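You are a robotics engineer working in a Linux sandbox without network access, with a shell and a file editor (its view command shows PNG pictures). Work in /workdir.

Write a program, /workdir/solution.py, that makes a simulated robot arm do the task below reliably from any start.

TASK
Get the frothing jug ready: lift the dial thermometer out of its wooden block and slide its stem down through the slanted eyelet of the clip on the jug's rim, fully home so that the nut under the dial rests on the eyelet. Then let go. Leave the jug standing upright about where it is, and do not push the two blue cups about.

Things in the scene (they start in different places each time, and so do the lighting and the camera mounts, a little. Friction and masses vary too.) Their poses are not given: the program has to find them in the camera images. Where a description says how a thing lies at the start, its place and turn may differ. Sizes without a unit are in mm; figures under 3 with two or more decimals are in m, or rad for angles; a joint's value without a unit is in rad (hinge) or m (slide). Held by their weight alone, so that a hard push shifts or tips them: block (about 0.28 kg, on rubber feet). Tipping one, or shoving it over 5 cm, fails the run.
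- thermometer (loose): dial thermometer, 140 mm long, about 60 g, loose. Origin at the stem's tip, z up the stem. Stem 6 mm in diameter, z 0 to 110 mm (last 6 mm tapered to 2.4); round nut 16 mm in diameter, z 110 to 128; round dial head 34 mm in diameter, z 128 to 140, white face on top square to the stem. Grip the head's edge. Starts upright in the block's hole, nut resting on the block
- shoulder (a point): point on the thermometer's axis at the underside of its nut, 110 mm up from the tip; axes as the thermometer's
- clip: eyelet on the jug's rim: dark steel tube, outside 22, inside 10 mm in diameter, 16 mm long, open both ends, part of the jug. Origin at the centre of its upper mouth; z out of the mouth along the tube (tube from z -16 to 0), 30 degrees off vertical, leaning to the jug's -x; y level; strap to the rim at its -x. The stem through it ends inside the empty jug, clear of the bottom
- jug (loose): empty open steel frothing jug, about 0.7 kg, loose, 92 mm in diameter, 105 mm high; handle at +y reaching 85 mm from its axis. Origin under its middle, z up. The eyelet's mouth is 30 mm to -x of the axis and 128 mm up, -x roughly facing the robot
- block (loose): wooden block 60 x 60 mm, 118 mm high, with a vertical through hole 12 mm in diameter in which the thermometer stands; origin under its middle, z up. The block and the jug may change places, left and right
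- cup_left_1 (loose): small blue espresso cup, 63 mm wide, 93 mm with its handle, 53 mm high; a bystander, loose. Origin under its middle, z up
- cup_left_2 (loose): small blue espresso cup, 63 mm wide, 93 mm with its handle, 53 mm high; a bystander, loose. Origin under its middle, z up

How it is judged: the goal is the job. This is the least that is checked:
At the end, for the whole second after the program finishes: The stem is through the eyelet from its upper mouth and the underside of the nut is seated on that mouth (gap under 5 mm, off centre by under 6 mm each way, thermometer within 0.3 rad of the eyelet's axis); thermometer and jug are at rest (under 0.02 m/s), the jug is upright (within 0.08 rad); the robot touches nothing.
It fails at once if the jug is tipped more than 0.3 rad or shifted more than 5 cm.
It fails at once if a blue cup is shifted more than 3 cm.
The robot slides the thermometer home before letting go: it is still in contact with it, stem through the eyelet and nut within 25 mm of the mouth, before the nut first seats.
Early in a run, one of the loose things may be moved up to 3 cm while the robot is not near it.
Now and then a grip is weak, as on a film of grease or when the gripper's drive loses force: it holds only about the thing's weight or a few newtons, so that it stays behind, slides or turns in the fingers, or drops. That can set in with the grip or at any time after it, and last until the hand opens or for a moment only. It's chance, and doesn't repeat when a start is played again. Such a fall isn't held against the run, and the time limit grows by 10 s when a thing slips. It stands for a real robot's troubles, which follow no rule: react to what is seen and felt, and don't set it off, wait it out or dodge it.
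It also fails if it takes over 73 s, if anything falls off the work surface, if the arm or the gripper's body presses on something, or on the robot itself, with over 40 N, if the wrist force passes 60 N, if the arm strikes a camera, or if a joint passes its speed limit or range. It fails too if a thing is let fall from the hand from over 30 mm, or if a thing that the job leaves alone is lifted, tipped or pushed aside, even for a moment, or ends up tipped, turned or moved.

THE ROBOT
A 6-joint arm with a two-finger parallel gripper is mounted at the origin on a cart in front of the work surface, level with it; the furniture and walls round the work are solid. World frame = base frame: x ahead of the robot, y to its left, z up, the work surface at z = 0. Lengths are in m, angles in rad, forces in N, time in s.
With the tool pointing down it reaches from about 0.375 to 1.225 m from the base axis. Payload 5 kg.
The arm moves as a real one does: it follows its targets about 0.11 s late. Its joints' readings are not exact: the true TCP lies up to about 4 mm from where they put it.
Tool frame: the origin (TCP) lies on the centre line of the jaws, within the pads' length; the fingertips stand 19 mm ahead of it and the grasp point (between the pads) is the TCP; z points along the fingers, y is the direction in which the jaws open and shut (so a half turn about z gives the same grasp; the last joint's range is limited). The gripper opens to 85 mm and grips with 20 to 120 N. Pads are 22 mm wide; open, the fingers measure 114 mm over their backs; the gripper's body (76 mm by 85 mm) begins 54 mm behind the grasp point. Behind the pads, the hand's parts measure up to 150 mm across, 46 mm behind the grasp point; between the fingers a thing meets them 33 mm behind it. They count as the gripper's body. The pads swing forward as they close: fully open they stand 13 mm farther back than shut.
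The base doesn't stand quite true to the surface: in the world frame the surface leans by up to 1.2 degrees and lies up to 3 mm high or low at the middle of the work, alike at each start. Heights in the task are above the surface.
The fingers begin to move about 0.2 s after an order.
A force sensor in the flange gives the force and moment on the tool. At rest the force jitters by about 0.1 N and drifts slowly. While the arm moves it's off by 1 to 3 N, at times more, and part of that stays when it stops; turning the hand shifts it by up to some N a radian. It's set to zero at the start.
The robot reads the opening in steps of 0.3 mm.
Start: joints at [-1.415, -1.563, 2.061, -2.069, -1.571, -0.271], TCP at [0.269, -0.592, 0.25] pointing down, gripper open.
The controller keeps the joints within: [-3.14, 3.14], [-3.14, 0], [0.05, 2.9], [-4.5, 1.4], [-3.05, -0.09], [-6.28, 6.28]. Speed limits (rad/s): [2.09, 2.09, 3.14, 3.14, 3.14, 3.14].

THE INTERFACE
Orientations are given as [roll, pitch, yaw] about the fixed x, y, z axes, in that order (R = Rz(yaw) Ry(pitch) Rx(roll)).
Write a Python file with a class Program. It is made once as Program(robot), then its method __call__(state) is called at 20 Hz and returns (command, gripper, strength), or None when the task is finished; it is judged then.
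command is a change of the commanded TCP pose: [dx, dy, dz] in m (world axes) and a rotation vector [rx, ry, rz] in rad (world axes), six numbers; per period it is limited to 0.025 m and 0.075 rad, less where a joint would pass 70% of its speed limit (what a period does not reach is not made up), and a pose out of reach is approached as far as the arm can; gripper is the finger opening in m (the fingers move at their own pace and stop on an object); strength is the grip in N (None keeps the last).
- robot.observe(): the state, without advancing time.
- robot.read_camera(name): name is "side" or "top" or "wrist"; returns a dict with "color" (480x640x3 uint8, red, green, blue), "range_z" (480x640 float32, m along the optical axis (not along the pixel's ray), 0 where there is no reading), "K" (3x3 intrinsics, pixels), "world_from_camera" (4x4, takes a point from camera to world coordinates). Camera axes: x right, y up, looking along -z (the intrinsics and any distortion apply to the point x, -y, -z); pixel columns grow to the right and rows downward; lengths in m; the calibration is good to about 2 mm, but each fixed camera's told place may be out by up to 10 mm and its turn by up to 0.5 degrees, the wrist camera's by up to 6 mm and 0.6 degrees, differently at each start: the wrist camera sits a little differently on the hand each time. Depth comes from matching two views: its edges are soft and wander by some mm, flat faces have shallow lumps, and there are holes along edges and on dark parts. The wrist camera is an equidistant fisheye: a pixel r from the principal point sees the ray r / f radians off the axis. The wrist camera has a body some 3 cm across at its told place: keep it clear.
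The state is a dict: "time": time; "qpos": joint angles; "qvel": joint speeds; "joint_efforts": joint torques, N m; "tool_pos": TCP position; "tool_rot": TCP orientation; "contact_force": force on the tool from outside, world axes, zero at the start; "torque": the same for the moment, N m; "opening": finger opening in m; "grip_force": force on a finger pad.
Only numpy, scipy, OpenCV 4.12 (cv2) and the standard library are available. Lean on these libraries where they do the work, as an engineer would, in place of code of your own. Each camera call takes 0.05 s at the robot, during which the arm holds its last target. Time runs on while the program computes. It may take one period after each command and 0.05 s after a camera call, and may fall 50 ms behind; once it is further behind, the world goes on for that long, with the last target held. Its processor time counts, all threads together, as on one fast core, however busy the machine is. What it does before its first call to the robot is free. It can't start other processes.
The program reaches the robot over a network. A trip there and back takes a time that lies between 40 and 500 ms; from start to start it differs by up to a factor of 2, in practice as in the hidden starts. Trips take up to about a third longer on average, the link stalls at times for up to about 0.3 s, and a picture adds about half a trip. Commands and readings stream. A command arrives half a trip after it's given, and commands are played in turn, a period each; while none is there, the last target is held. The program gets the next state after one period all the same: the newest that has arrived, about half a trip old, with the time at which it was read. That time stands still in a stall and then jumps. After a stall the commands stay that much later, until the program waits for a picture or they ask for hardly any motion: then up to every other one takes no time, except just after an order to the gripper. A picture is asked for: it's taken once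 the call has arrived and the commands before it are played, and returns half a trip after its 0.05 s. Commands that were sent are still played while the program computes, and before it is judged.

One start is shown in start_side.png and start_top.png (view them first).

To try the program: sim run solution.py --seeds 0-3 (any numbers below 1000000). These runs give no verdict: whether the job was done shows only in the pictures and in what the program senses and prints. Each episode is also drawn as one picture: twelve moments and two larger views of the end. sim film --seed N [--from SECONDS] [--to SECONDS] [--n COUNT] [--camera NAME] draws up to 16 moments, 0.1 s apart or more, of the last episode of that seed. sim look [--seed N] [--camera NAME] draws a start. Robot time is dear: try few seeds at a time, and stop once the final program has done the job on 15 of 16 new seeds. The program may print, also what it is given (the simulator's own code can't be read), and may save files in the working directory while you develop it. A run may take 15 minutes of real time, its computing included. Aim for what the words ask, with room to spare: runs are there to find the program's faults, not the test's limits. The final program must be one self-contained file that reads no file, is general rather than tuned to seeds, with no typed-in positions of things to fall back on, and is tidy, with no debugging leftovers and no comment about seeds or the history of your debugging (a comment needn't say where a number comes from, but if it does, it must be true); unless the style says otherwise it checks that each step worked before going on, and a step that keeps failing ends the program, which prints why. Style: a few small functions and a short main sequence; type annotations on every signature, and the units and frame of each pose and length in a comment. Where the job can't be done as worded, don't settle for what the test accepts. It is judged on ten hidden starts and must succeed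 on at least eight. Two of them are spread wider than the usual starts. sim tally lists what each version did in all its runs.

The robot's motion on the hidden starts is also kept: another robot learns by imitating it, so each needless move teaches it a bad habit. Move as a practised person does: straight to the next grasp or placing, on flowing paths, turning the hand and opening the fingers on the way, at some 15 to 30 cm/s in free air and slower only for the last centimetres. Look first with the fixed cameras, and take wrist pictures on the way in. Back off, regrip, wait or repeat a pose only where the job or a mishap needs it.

View /workdir/start_side.png

View /workdir/start_top.png

```bash
cd /workdir; ls -la; sim --help; sim run --help; sim look --help; nproc; python3 -c "import numpy,scipy,cv2;print(numpy.__version__,scipy.__version__,cv2.__version__)"; python3 -c "import matplotlib"
```

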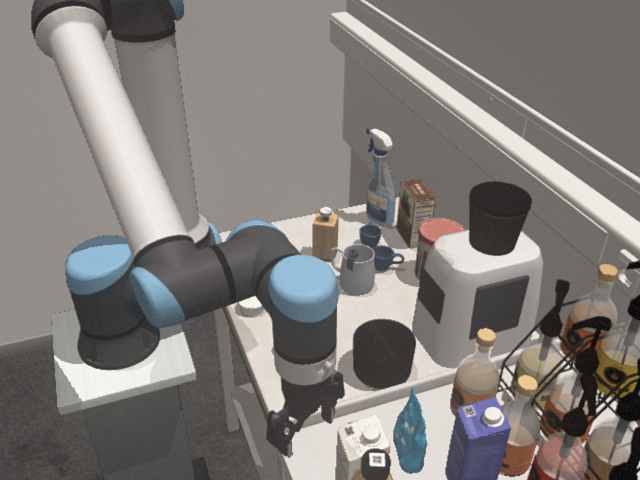

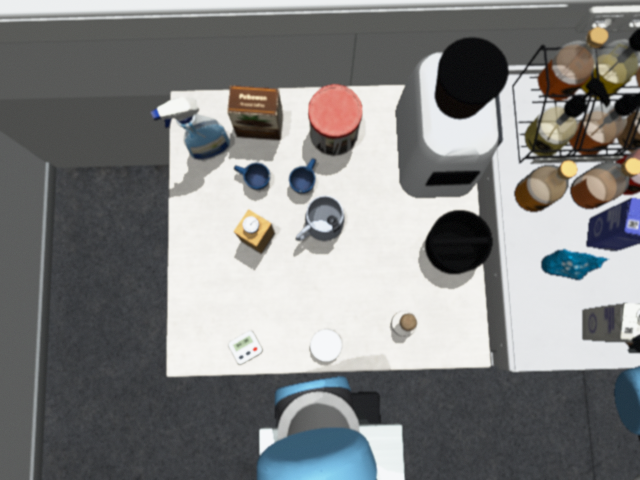

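```text
total 892
drwxr-xr-x  3 agent agent   4096 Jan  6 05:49 .
drwxr-xr-x 23 root  root    4096 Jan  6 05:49 ..
drwxr-xr-x  2 agent agent   4096 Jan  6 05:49 pics
-rw-r--r--  1 agent agent 510556 Jan  1  1970 start_side.png
-rw-r--r--  1 agent agent 386417 Jan  1  1970 start_top.png
usage: sim [-h] {run,look,film,tally} ...

positional arguments:
  {run,look,film,tally}

options:
  -h, --help            show this help message and exit
usage: sim run [-h] [--seeds SEEDS] [--film] program

positional arguments:
  program

options:
  -h, --help     show this help message and exit
  --seeds SEEDS
  --film
usage: sim look [-h] [--seed SEED] [--camera CAMERA]

options:
  -h, --help       show this help message and exit
  --seed SEED
  --camera CAMERA
4
2.3.5 1.16.1 4.12.0
Traceback (most recent call last):
  File "<string>", line 1, in <module>
    import matplotlib
ModuleNotFoundError: No module named 'matplotlib'
```

```bash
cd /workdir; mkdir -p data; cat > cap.py <<'E'
import numpy as np, pickle, time, os
class Program:
    def __init__(s, robot):
        s.r=robot
    def __call__(s, st):
        d={'st':st}
        print(st)
        for n in ('top','side','wrist'):
            d[n]=s.r.read_camera(n); print(n, s.r.observe()['time'], d[n]['K'], d[n]['world_from_camera'], d[n].keys())
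        k=len([f for f in os.listdir('/workdir/data') if f.startswith('start')])
        pickle.dump(d,open(f'/workdir/data/start{k}_{os.getpid()}.pkl','wb'))
        return None
E
sim run cap.py --seeds 0; ls data pics; for s in 1 2 3 4 5 6; do sim look --seed $s --camera top; done; sim tally
```

```text
seed 0: ran (2.26 s)
  peaks (forces smoothed over 0.04 s; joint_speed as a share of its limit): {'wrist_N': 0.03, 'joint_speed': 0.0}
  printed:
    {'time': 0.0, 'qpos': array([-1.41500557, -1.5633029 ,  2.06121053, -2.06879809, -1.57080052,
           -0.27101432]), 'qvel': array([ 3.66765665e-04, -1.10405785e-04, -1.16917631e-03, -4.38867487e-05,
           -6.62104877e-04, -2.92425819e-04]), 'joint_efforts': array([-6.52215233e-01, -4.13641827e+01, -4.16912287e+01, -4.15468176e+00,
           -2.24220832e-02,  2.21480094e-03]), 'tool_pos': array([ 0.26906762, -0.59170746,  0.25034119]), 'tool_rot': array([ 3.14156341e+00, -8.95794730e-05, -1.14399125e+00]), 'contact_force': array([0., 0., 0.]), 'torque': array([-3.11766288e-05, -4.38665128e-04,  2.65353098e-04]), 'grip_force': 0.0, 'opening': 0.085408}
    top 0.225 [[613.42416753   0.         321.36085035]
     [  0.         613.42416753 240.05109937]
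     [  0.           0.           1.        ]] [[-2.25922963e-04  9.83670630e-01 -1.79977890e-01  3.21293838e-01]
     [-9.99952825e-01 -1.96991808e-03 -9.51138081e-03  2.64580086e-02]
     [-9.71060765e-03  1.79967251e-01  9.83624671e-01  1.39677071e+00]
     [ 0.00000000e+00  0.00000000e+00  0.00000000e+00  1.00000000e+00]] dict_keys(['color', 'range_z', 'K', 'world_from_camera'])
    side 0.5417 [[655.5755897    0.         322.69280732]
     [  0.         655.5755897  248.70699381]
     [  0.           0.           1.        ]] [[ 0.91456804  0.24847244 -0.31910303  0.00598337]
     [-0.40379259  0.51664564 -0.75500253 -1.23491093]
     [-0.02273414  0.81935263  0.57283892  1.04897236]
     [ 0.          0.          0.          1.        ]] dict_keys(['color', 'range_z', 'K', 'world_from_camera'])
    wrist 0.875 [[398.49971817   0.         318.47229791]
     [  0.         398.49971817 236.72432241]
     [  0.           0.           1.        ]] [[-9.10044867e-01  3.93362941e-01  1.30705537e-01  2.81283397e-01]
     [-4.14509745e-01 -8.63701952e-01 -2.86706488e-01 -6.74608695e-01]
     [ 1.10920065e-04 -3.15094486e-01  9.49060300e-01  3.74405513e-01]
     [ 0.00000000e+00  0.00000000e+00  0.00000000e+00  1.00000000e+00]] dict_keys(['color', 'range_z', 'K', 'world_from_camera'])
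1 run
data:
start0_868.pkl

pics:
picture: /workdir/pics/look_1.png
picture: /workdir/pics/look_2.png
picture: /workdir/pics/look_3.png
picture: /workdir/pics/look_4.png
picture: /workdir/pics/look_5.png
picture: /workdir/pics/look_6.png
version 1, cap.py: 1 runs, on seeds 0; peak wrist force 0 N, highest fall 0 mm, largest shift of a thing to be left alone 0 mm
The program as it stands hasn't run.
```

```bash
cd /workdir; python3 -c "
import cv2,numpy as np
im=[cv2.imread(f'pics/look_{i}.png') for i in range(1,7)]
print(im[0].shape)
cv2.imwrite('m.png',np.vstack([np.hstack(im[:3]),np.hstack(im[3:])]))
import pickle,glob
d=pickle.load(open(glob.glob('data/start0*')[0],'rb'))
o=[]
for n in ('top','side','wrist'):
    z=d[n]['range_z']; lo,hi=np.percentile(z[z>0],[1,80])
    c=cv2.applyColorMap((np.clip((z-lo)/(hi-lo),0,1)*255).astype('u1'),cv2.COLORMAP_TURBO); c[z==0]=0
    o.append(np.vstack([d[n]['color'][...,::-1],c]))
cv2.imwrite('m2.png',np.hstack(o))
"
```

View /workdir/m.png

View /workdir/m2.png

```text
(480, 640, 3)
```

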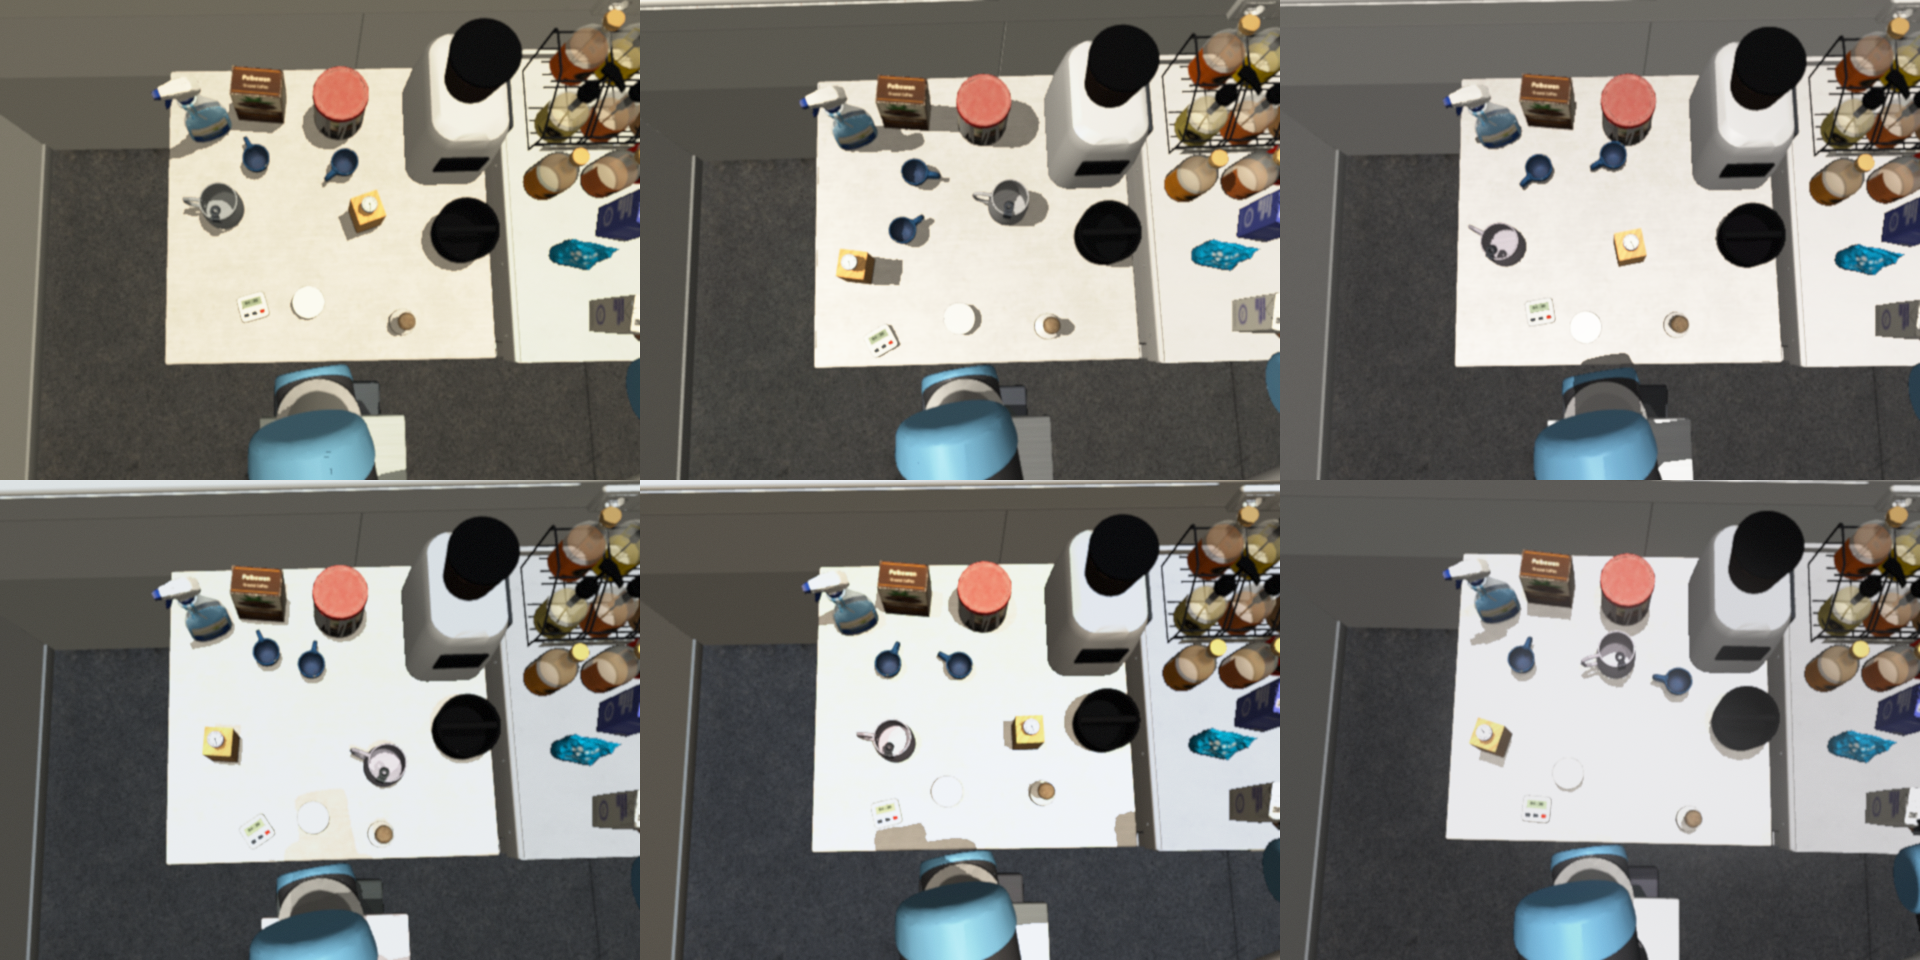

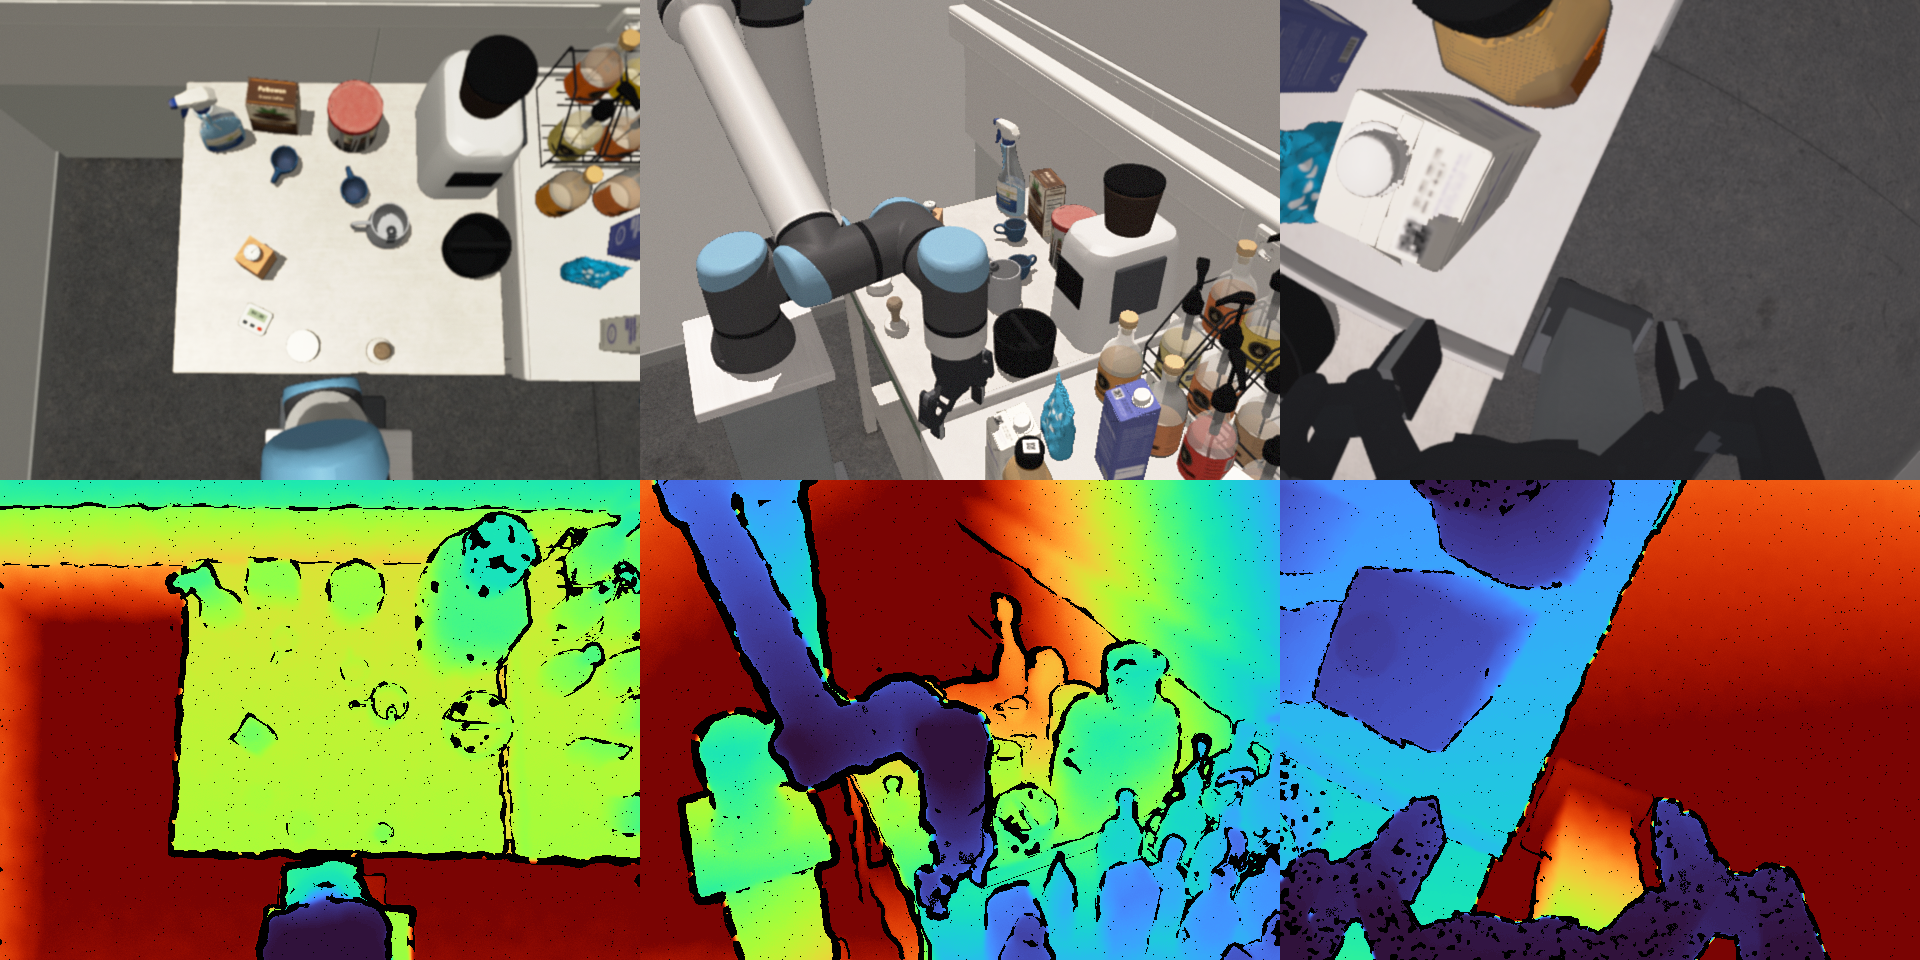

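```bash
cd /workdir; cat > a.py <<'E'
import cv2,numpy as np,pickle,glob
from scipy.spatial.transform import Rotation as Ro
np.set_printoptions(precision=4,suppress=True)
d=pickle.load(open(glob.glob('data/start0*')[0],'rb'))
st=d['st']
def fk(q,D,A):
    al=[np.pi/2,0,0,np.pi/2,-np.pi/2,0];T=np.diag([-1.,-1,1,1])
    for i in range(6):
        c,s,ca,sa=np.cos(q[i]),np.sin(q[i]),np.cos(al[i]),np.sin(al[i])
        T=T@np.array([[c,-s*ca,s*sa,A[i]*c],[s,c*ca,-c*sa,A[i]*s],[0,sa,ca,D[i]],[0,0,0,1]])
    return T
print(fk(st['qpos'],[.1807,0,0,.17415,.11985,.11655],[0,-.6127,-.57155,0,0,0]))
print(fk(st['qpos'],[.1625,0,0,.1333,.0997,.0996],[0,-.425,-.3922,0,0,0]))
T=np.eye(4);T[:3,:3]=Ro.from_euler('xyz',st['tool_rot']).as_matrix();T[:3,3]=st['tool_pos']
print(T);print(np.linalg.inv(T)@d['wrist']['world_from_camera'])
H=np.full((700,700),-1.)
for n in('top','side'):
    c=d[n];K=c['K'];v,u=np.mgrid[:480,:640];z=c['range_z']
    P=np.stack([(u-K[0,2])/K[0,0]*z,-(v-K[1,2])/K[1,1]*z,-z],-1)@c['world_from_camera'][:3,:3].T+c['world_from_camera'][:3,3]
    if n=='top':
        h=P[...,2];im=cv2.applyColorMap((np.clip((h+.02)/.2,0,1)*255).astype('u1'),cv2.COLORMAP_TURBO);im[z==0]=0
        cv2.imwrite('m.png',cv2.resize(np.hstack([im[150:380,170:520],c['color'][150:380,170:520,::-1]]),None,fx=2.8,fy=2.8,interpolation=0))
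        for p in [(253,252),(388,225),(475,245),(470,130),(500,65),(355,105),(273,90),(200,100),(300,300),(200,360),(490,360),(200,180),(380,350),(620,330),(600,275)]: print(p,P[p[1],p[0]])
cv2.imwrite('m2.png',cv2.resize(np.clip(d['wrist']['color'][280:,:,::-1]*2.,0,255).astype('u1'),None,fx=3,fy=3))
E
python3 a.py
```

View /workdir/m.png

View /workdir/m2.png

```text
[[-0.9103 -0.414   0.      0.2693]
 [-0.414   0.9103 -0.0001 -0.592 ]
 [ 0.     -0.0001 -1.      0.4039]
 [ 0.      0.      0.      1.    ]]
[[-0.9103 -0.414   0.      0.2011]
 [-0.414   0.9103 -0.0001 -0.4214]
 [ 0.     -0.0001 -1.      0.3006]
 [ 0.      0.      0.      1.    ]]
[[ 0.414  -0.9103  0.      0.2691]
 [-0.9103 -0.414  -0.0001 -0.5917]
 [ 0.0001  0.     -1.      0.2503]
 [ 0.      0.      0.      1.    ]]
[[ 0.0006  0.949   0.3152  0.0805]
 [ 1.     -0.0005 -0.0003  0.0232]
 [-0.0001  0.3152 -0.949  -0.1241]
 [ 0.      0.      0.      1.    ]]
(253, 252) [0.5233 0.1784 0.1586]
(388, 225) [ 0.6057 -0.1117  0.0307]
(475, 245) [ 0.5508 -0.2951  0.0788]
(470, 130) [ 0.7419 -0.2487  0.2712]
(500, 65) [ 0.8143 -0.2757  0.3958]
(355, 105) [ 0.8441 -0.0339  0.1515]
(273, 90) [0.8686 0.1408 0.1751]
(200, 100) [0.7993 0.2709 0.2855]
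(300, 300) [0.4378 0.0883 0.0061]
(200, 360) [0.3045 0.3096 0.0107]
(490, 360) [ 0.3043 -0.3359  0.    ]
(200, 180) [0.7194 0.3249 0.0079]
(380, 350) [ 0.326  -0.0835  0.0929]
(620, 330) [ 0.3663 -0.5758  0.1156]
(600, 275) [ 0.4816 -0.5492  0.1043]
```

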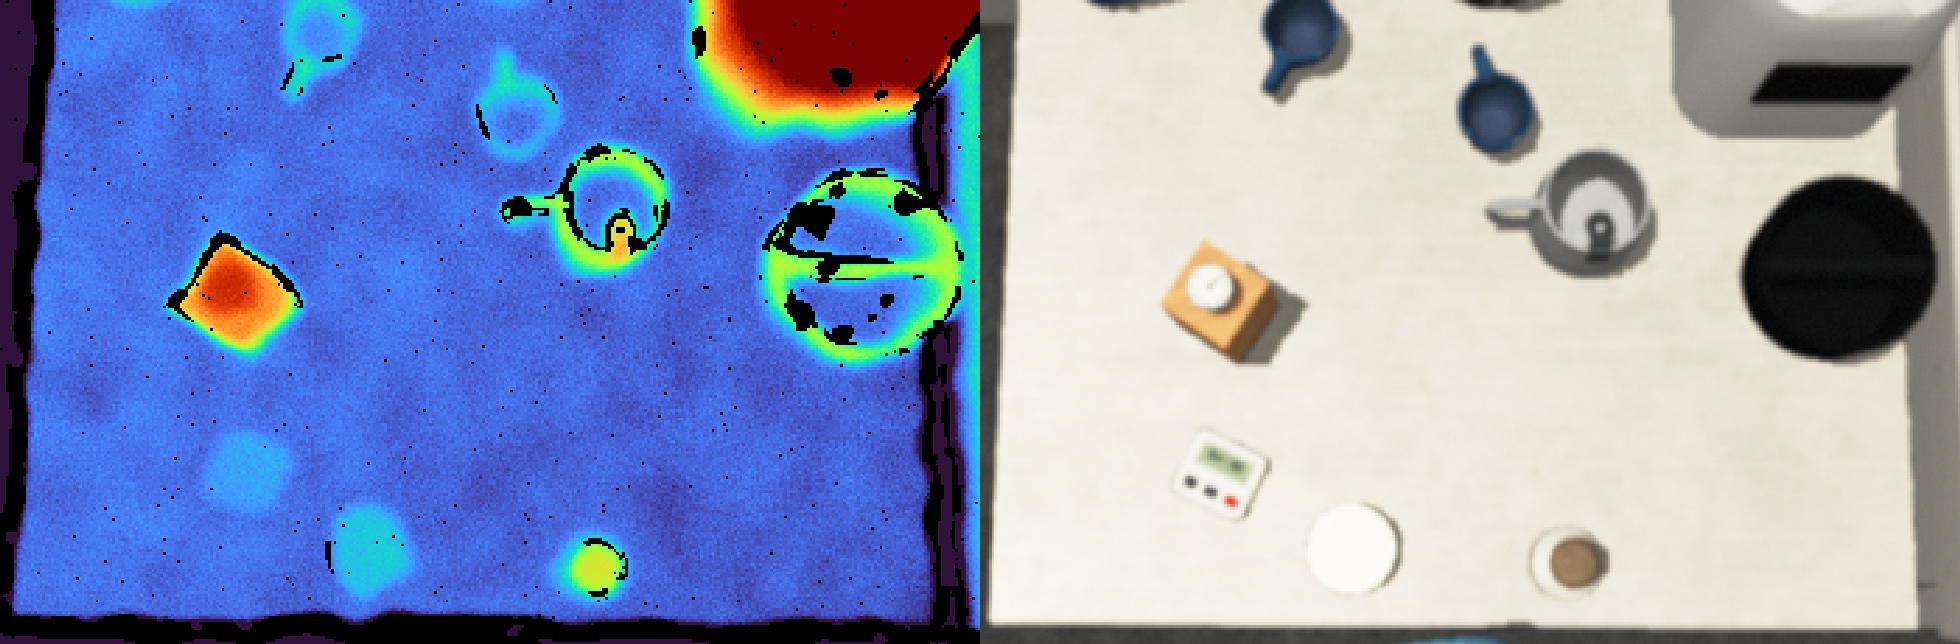

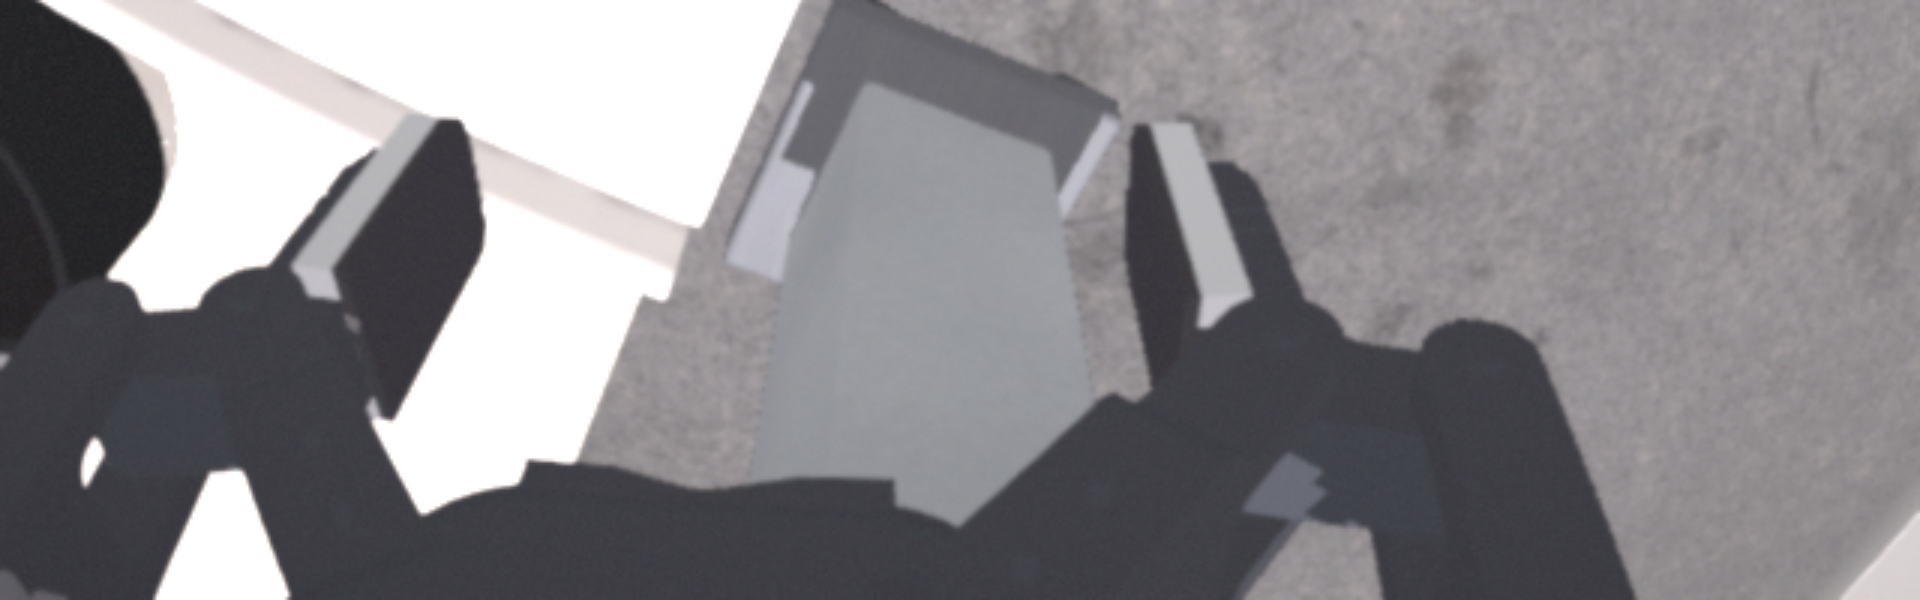

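```bash
cd /workdir; cat > base.py <<'E'
import numpy as np, cv2, pickle, os, time
from scipy.spatial.transform import Rotation as Rot, Slerp
from scipy.interpolate import BSpline
np.set_printoptions(precision=4,suppress=True,linewidth=150)
def cloud(c):
    K=c['K'];v,u=np.mgrid[:480,:640];z=c['range_z'];W=c['world_from_camera']
    return (np.stack([(u-K[0,2])/K[0,0]*z,-(v-K[1,2])/K[1,1]*z,-z],-1)[z>0])@W[:3,:3].T+W[:3,3]
CELL=.003;LO=np.array([.25,-.42]);N=(230,280)
def survey(c):
    P=cloud(c);ij=((P[:,:2]-LO)/CELL).round().astype(int);ok=((ij>=0)&(ij<N)).all(1);P=P[ok];ij=ij[ok]
    F=P[::7];pl=np.zeros(3);A=np.c_[F[:,:2],np.ones(len(F))]
    for tol in(.03,.012,.006):
        m=abs(F[:,2]-A@pl)<tol;pl=np.linalg.lstsq(A[m],F[m,2],rcond=None)[0]
    h=P[:,2]-P[:,:2]@pl[:2]-pl[2]
    H=np.full(N,-1.);np.maximum.at(H,tuple(ij.T),h)
    return H,pl
def match(H,zones):
    r=np.hypot(*np.mgrid[-25:26,-25:26])*CELL;S=1
    for r0,r1,h0,h1 in zones:
        k=((r>=r0)&(r<=r1)).astype('f4');k/=k.sum()
        S=S*cv2.filter2D(((H>h0)&(H<h1)).astype('f4'),-1,k)/np.maximum(cv2.filter2D((H>-.5).astype('f4'),-1,k),.5)
    S=cv2.GaussianBlur(S,(0,0),1)
    ij=np.unravel_index(S.argmax(),N);S2=S.copy();S2[max(ij[0]-15,0):ij[0]+15,max(ij[1]-15,0):ij[1]+15]=0
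    return LO+np.array(ij)*CELL,S.max(),S2.max()
def coarse(c):
    H,pl=survey(c)
    b=match(H,[(0,.014,.132,.165),(.022,.028,.1,.138),(.052,.065,-.02,.07)])
    j=match(H,[(0,.02,-.02,.06),(.04,.049,.065,.135),(.062,.072,-.02,.06)])
    xy=np.argwhere((H>.065)&(H<.125))*CELL+LO-j[0];r=np.hypot(*xy.T);hd=xy[(r>.06)&(r<.09)&(xy[:,1]>0)]
    yaw=np.median(np.arctan2(hd[:,1],hd[:,0]))-np.pi/2
    return b,j,yaw,pl
def down(yaw,tilt): return Rot.from_euler('xyz',[np.pi,-tilt,yaw])
class Base:
    def __init__(s,robot):
        s.r=robot;s.st=robot.observe();s.p=s.st['tool_pos'].copy();s.R=Rot.from_euler('xyz',s.st['tool_rot']);s.g=.085;s.f=40;s.log=[];s.pics=[];s.gen=s.main()
    def __call__(s,st):
        s.st=st;s.log.append((st,s.p.copy()))
        c=next(s.gen,None)
        if c is None:
            pickle.dump((s.pics,s.log),open(f'/workdir/data/run_{time.time_ns()}.pkl','wb'));return None
        return c,s.g,s.f
    def pic(s,n,tag=''):
        c=s.r.read_camera(n);c['name']=n;c['tag']=tag;c['st']=s.r.observe();s.pics.append(c);return c
    def wait(s,n):
        for _ in range(n): yield np.zeros(6)
    def move(s,pts,R,v=.25):
        C=np.array([s.p,*pts]);k=min(3,len(C)-1);sp=BSpline(np.r_[[0]*k,np.linspace(0,1,len(C)-k+1),[1]*k],C,k)
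        Q=sp(np.linspace(0,1,200));L=np.r_[0,np.cumsum(np.linalg.norm(np.diff(Q,axis=0),axis=1))]
        rv=(R*s.R.inv()).as_rotvec();R0=s.R
        n=int(max(L[-1]/v*1.3,np.linalg.norm(rv)/.6,.6)*20)
        for i in range(1,n+1):
            u=(1-np.cos(np.pi*i/n))/2;p=np.array([np.interp(u*L[-1],L,Q[:,a]) for a in range(3)]);Rn=Rot.from_rotvec(rv*u)*R0
            c=np.r_[p-s.p,(Rn*s.R.inv()).as_rotvec()];s.p,s.R=p,Rn;yield c
E
cat base.py > e1.py; cat >> e1.py <<'E'
class Program(Base):
    def main(s):
        s.pic('wrist','start')
        b,j,yaw,pl=coarse(s.pic('top'));print(b,j,yaw,pl)
        h=np.r_[b[0],.134];R=down(yaw,-.2);up=np.array([0,0,1.])
        yield from s.move([s.p+[.04,.1,.08],[.45,-.25,.33],h+up*.2,h+up*.07],R)
        s.pic('wrist','hover0');yield from s.wait(6);s.pic('wrist','hover');s.pic('top');s.pic('side')
        s.g=.06;yield from s.wait(14);s.pic('wrist','hover60')
        Rj=Rot.from_euler('z',yaw);m=np.r_[j[0],0]+Rj.apply([-.03,0,.128]);ax=Rj.apply([-.5,0,.866])
        s.g=.034
        yield from s.move([h+up*.2,m+ax*.174],down(yaw,.52-.2))
        yield from s.wait(6);s.pic('wrist','jug');print(s.st['qpos'],s.st['tool_pos']-s.p)
E
python3 -c "
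from base import *;import glob
print(coarse(pickle.load(open(glob.glob('data/start0*')[0],'rb'))['top']))"; sim run e1.py --seeds 1,4 ; ls data pics
```

```text
((array([0.523, 0.183]), np.float32(0.94934595), np.float32(0.17063874)), (array([ 0.601, -0.108]), np.float32(0.43116155), np.float32(0.41189432)), np.float64(nan), array([0.0036, 0.01  , 0.0031]))
seed 1: ran (10.17 s, 0.08 s of it while the program computed)
  peaks (forces smoothed over 0.04 s; joint_speed as a share of its limit): {'wrist_N': 1.06, 'joint_speed': 0.28}
  printed:
    (array([ 0.586, -0.072]), np.float32(0.8879756), np.float32(0.13436654)) (array([0.616, 0.255]), np.float32(0.44016057), np.float32(0.34869343)) -0.04254673724505964 [ 0.0042  0.0166 -0.0053]
    [ 0.2042 -1.8282  2.3298 -2.383  -1.6476  0.2345] [-0.     -0.0001 -0.    ]
seed 4: ran (13.03 s, 0.09 s of it while the program computed)
  peaks (forces smoothed over 0.04 s; joint_speed as a share of its limit): {'wrist_N': 2.63, 'joint_speed': 0.35}
  printed:
    (array([0.517, 0.237]), np.float32(0.7822517), np.float32(0.13311848)) (array([ 0.574, -0.315]), np.float32(0.32785484), np.float32(0.30448452)) 0.4145068745847875 [ 0.0016  0.01   -0.0072]
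    [-1.1136 -1.7441  2.1986 -2.0393 -1.2513 -1.5257] [-0.      0.0001 -0.    ]
seed 1 drawn, picture: /workdir/pics/film_3_1.png
seed 4 drawn, picture: /workdir/pics/film_3_4.png
2 run
data:
run_1799214789451463982.pkl
run_1799214793228440474.pkl
start0_868.pkl

pics:
film_3_1.png
film_3_4.png
look_1.png
look_2.png
look_3.png
look_4.png
look_5.png
look_6.png
numpy/_core/fromnumeric.py:3860: RuntimeWarning: Mean of empty slice.
  return _methods._mean(a, axis=axis, dtype=dtype,
numpy/_core/_methods.py:144: RuntimeWarning: invalid value encountered in scalar divide
  ret = ret.dtype.type(ret / rcount)
```

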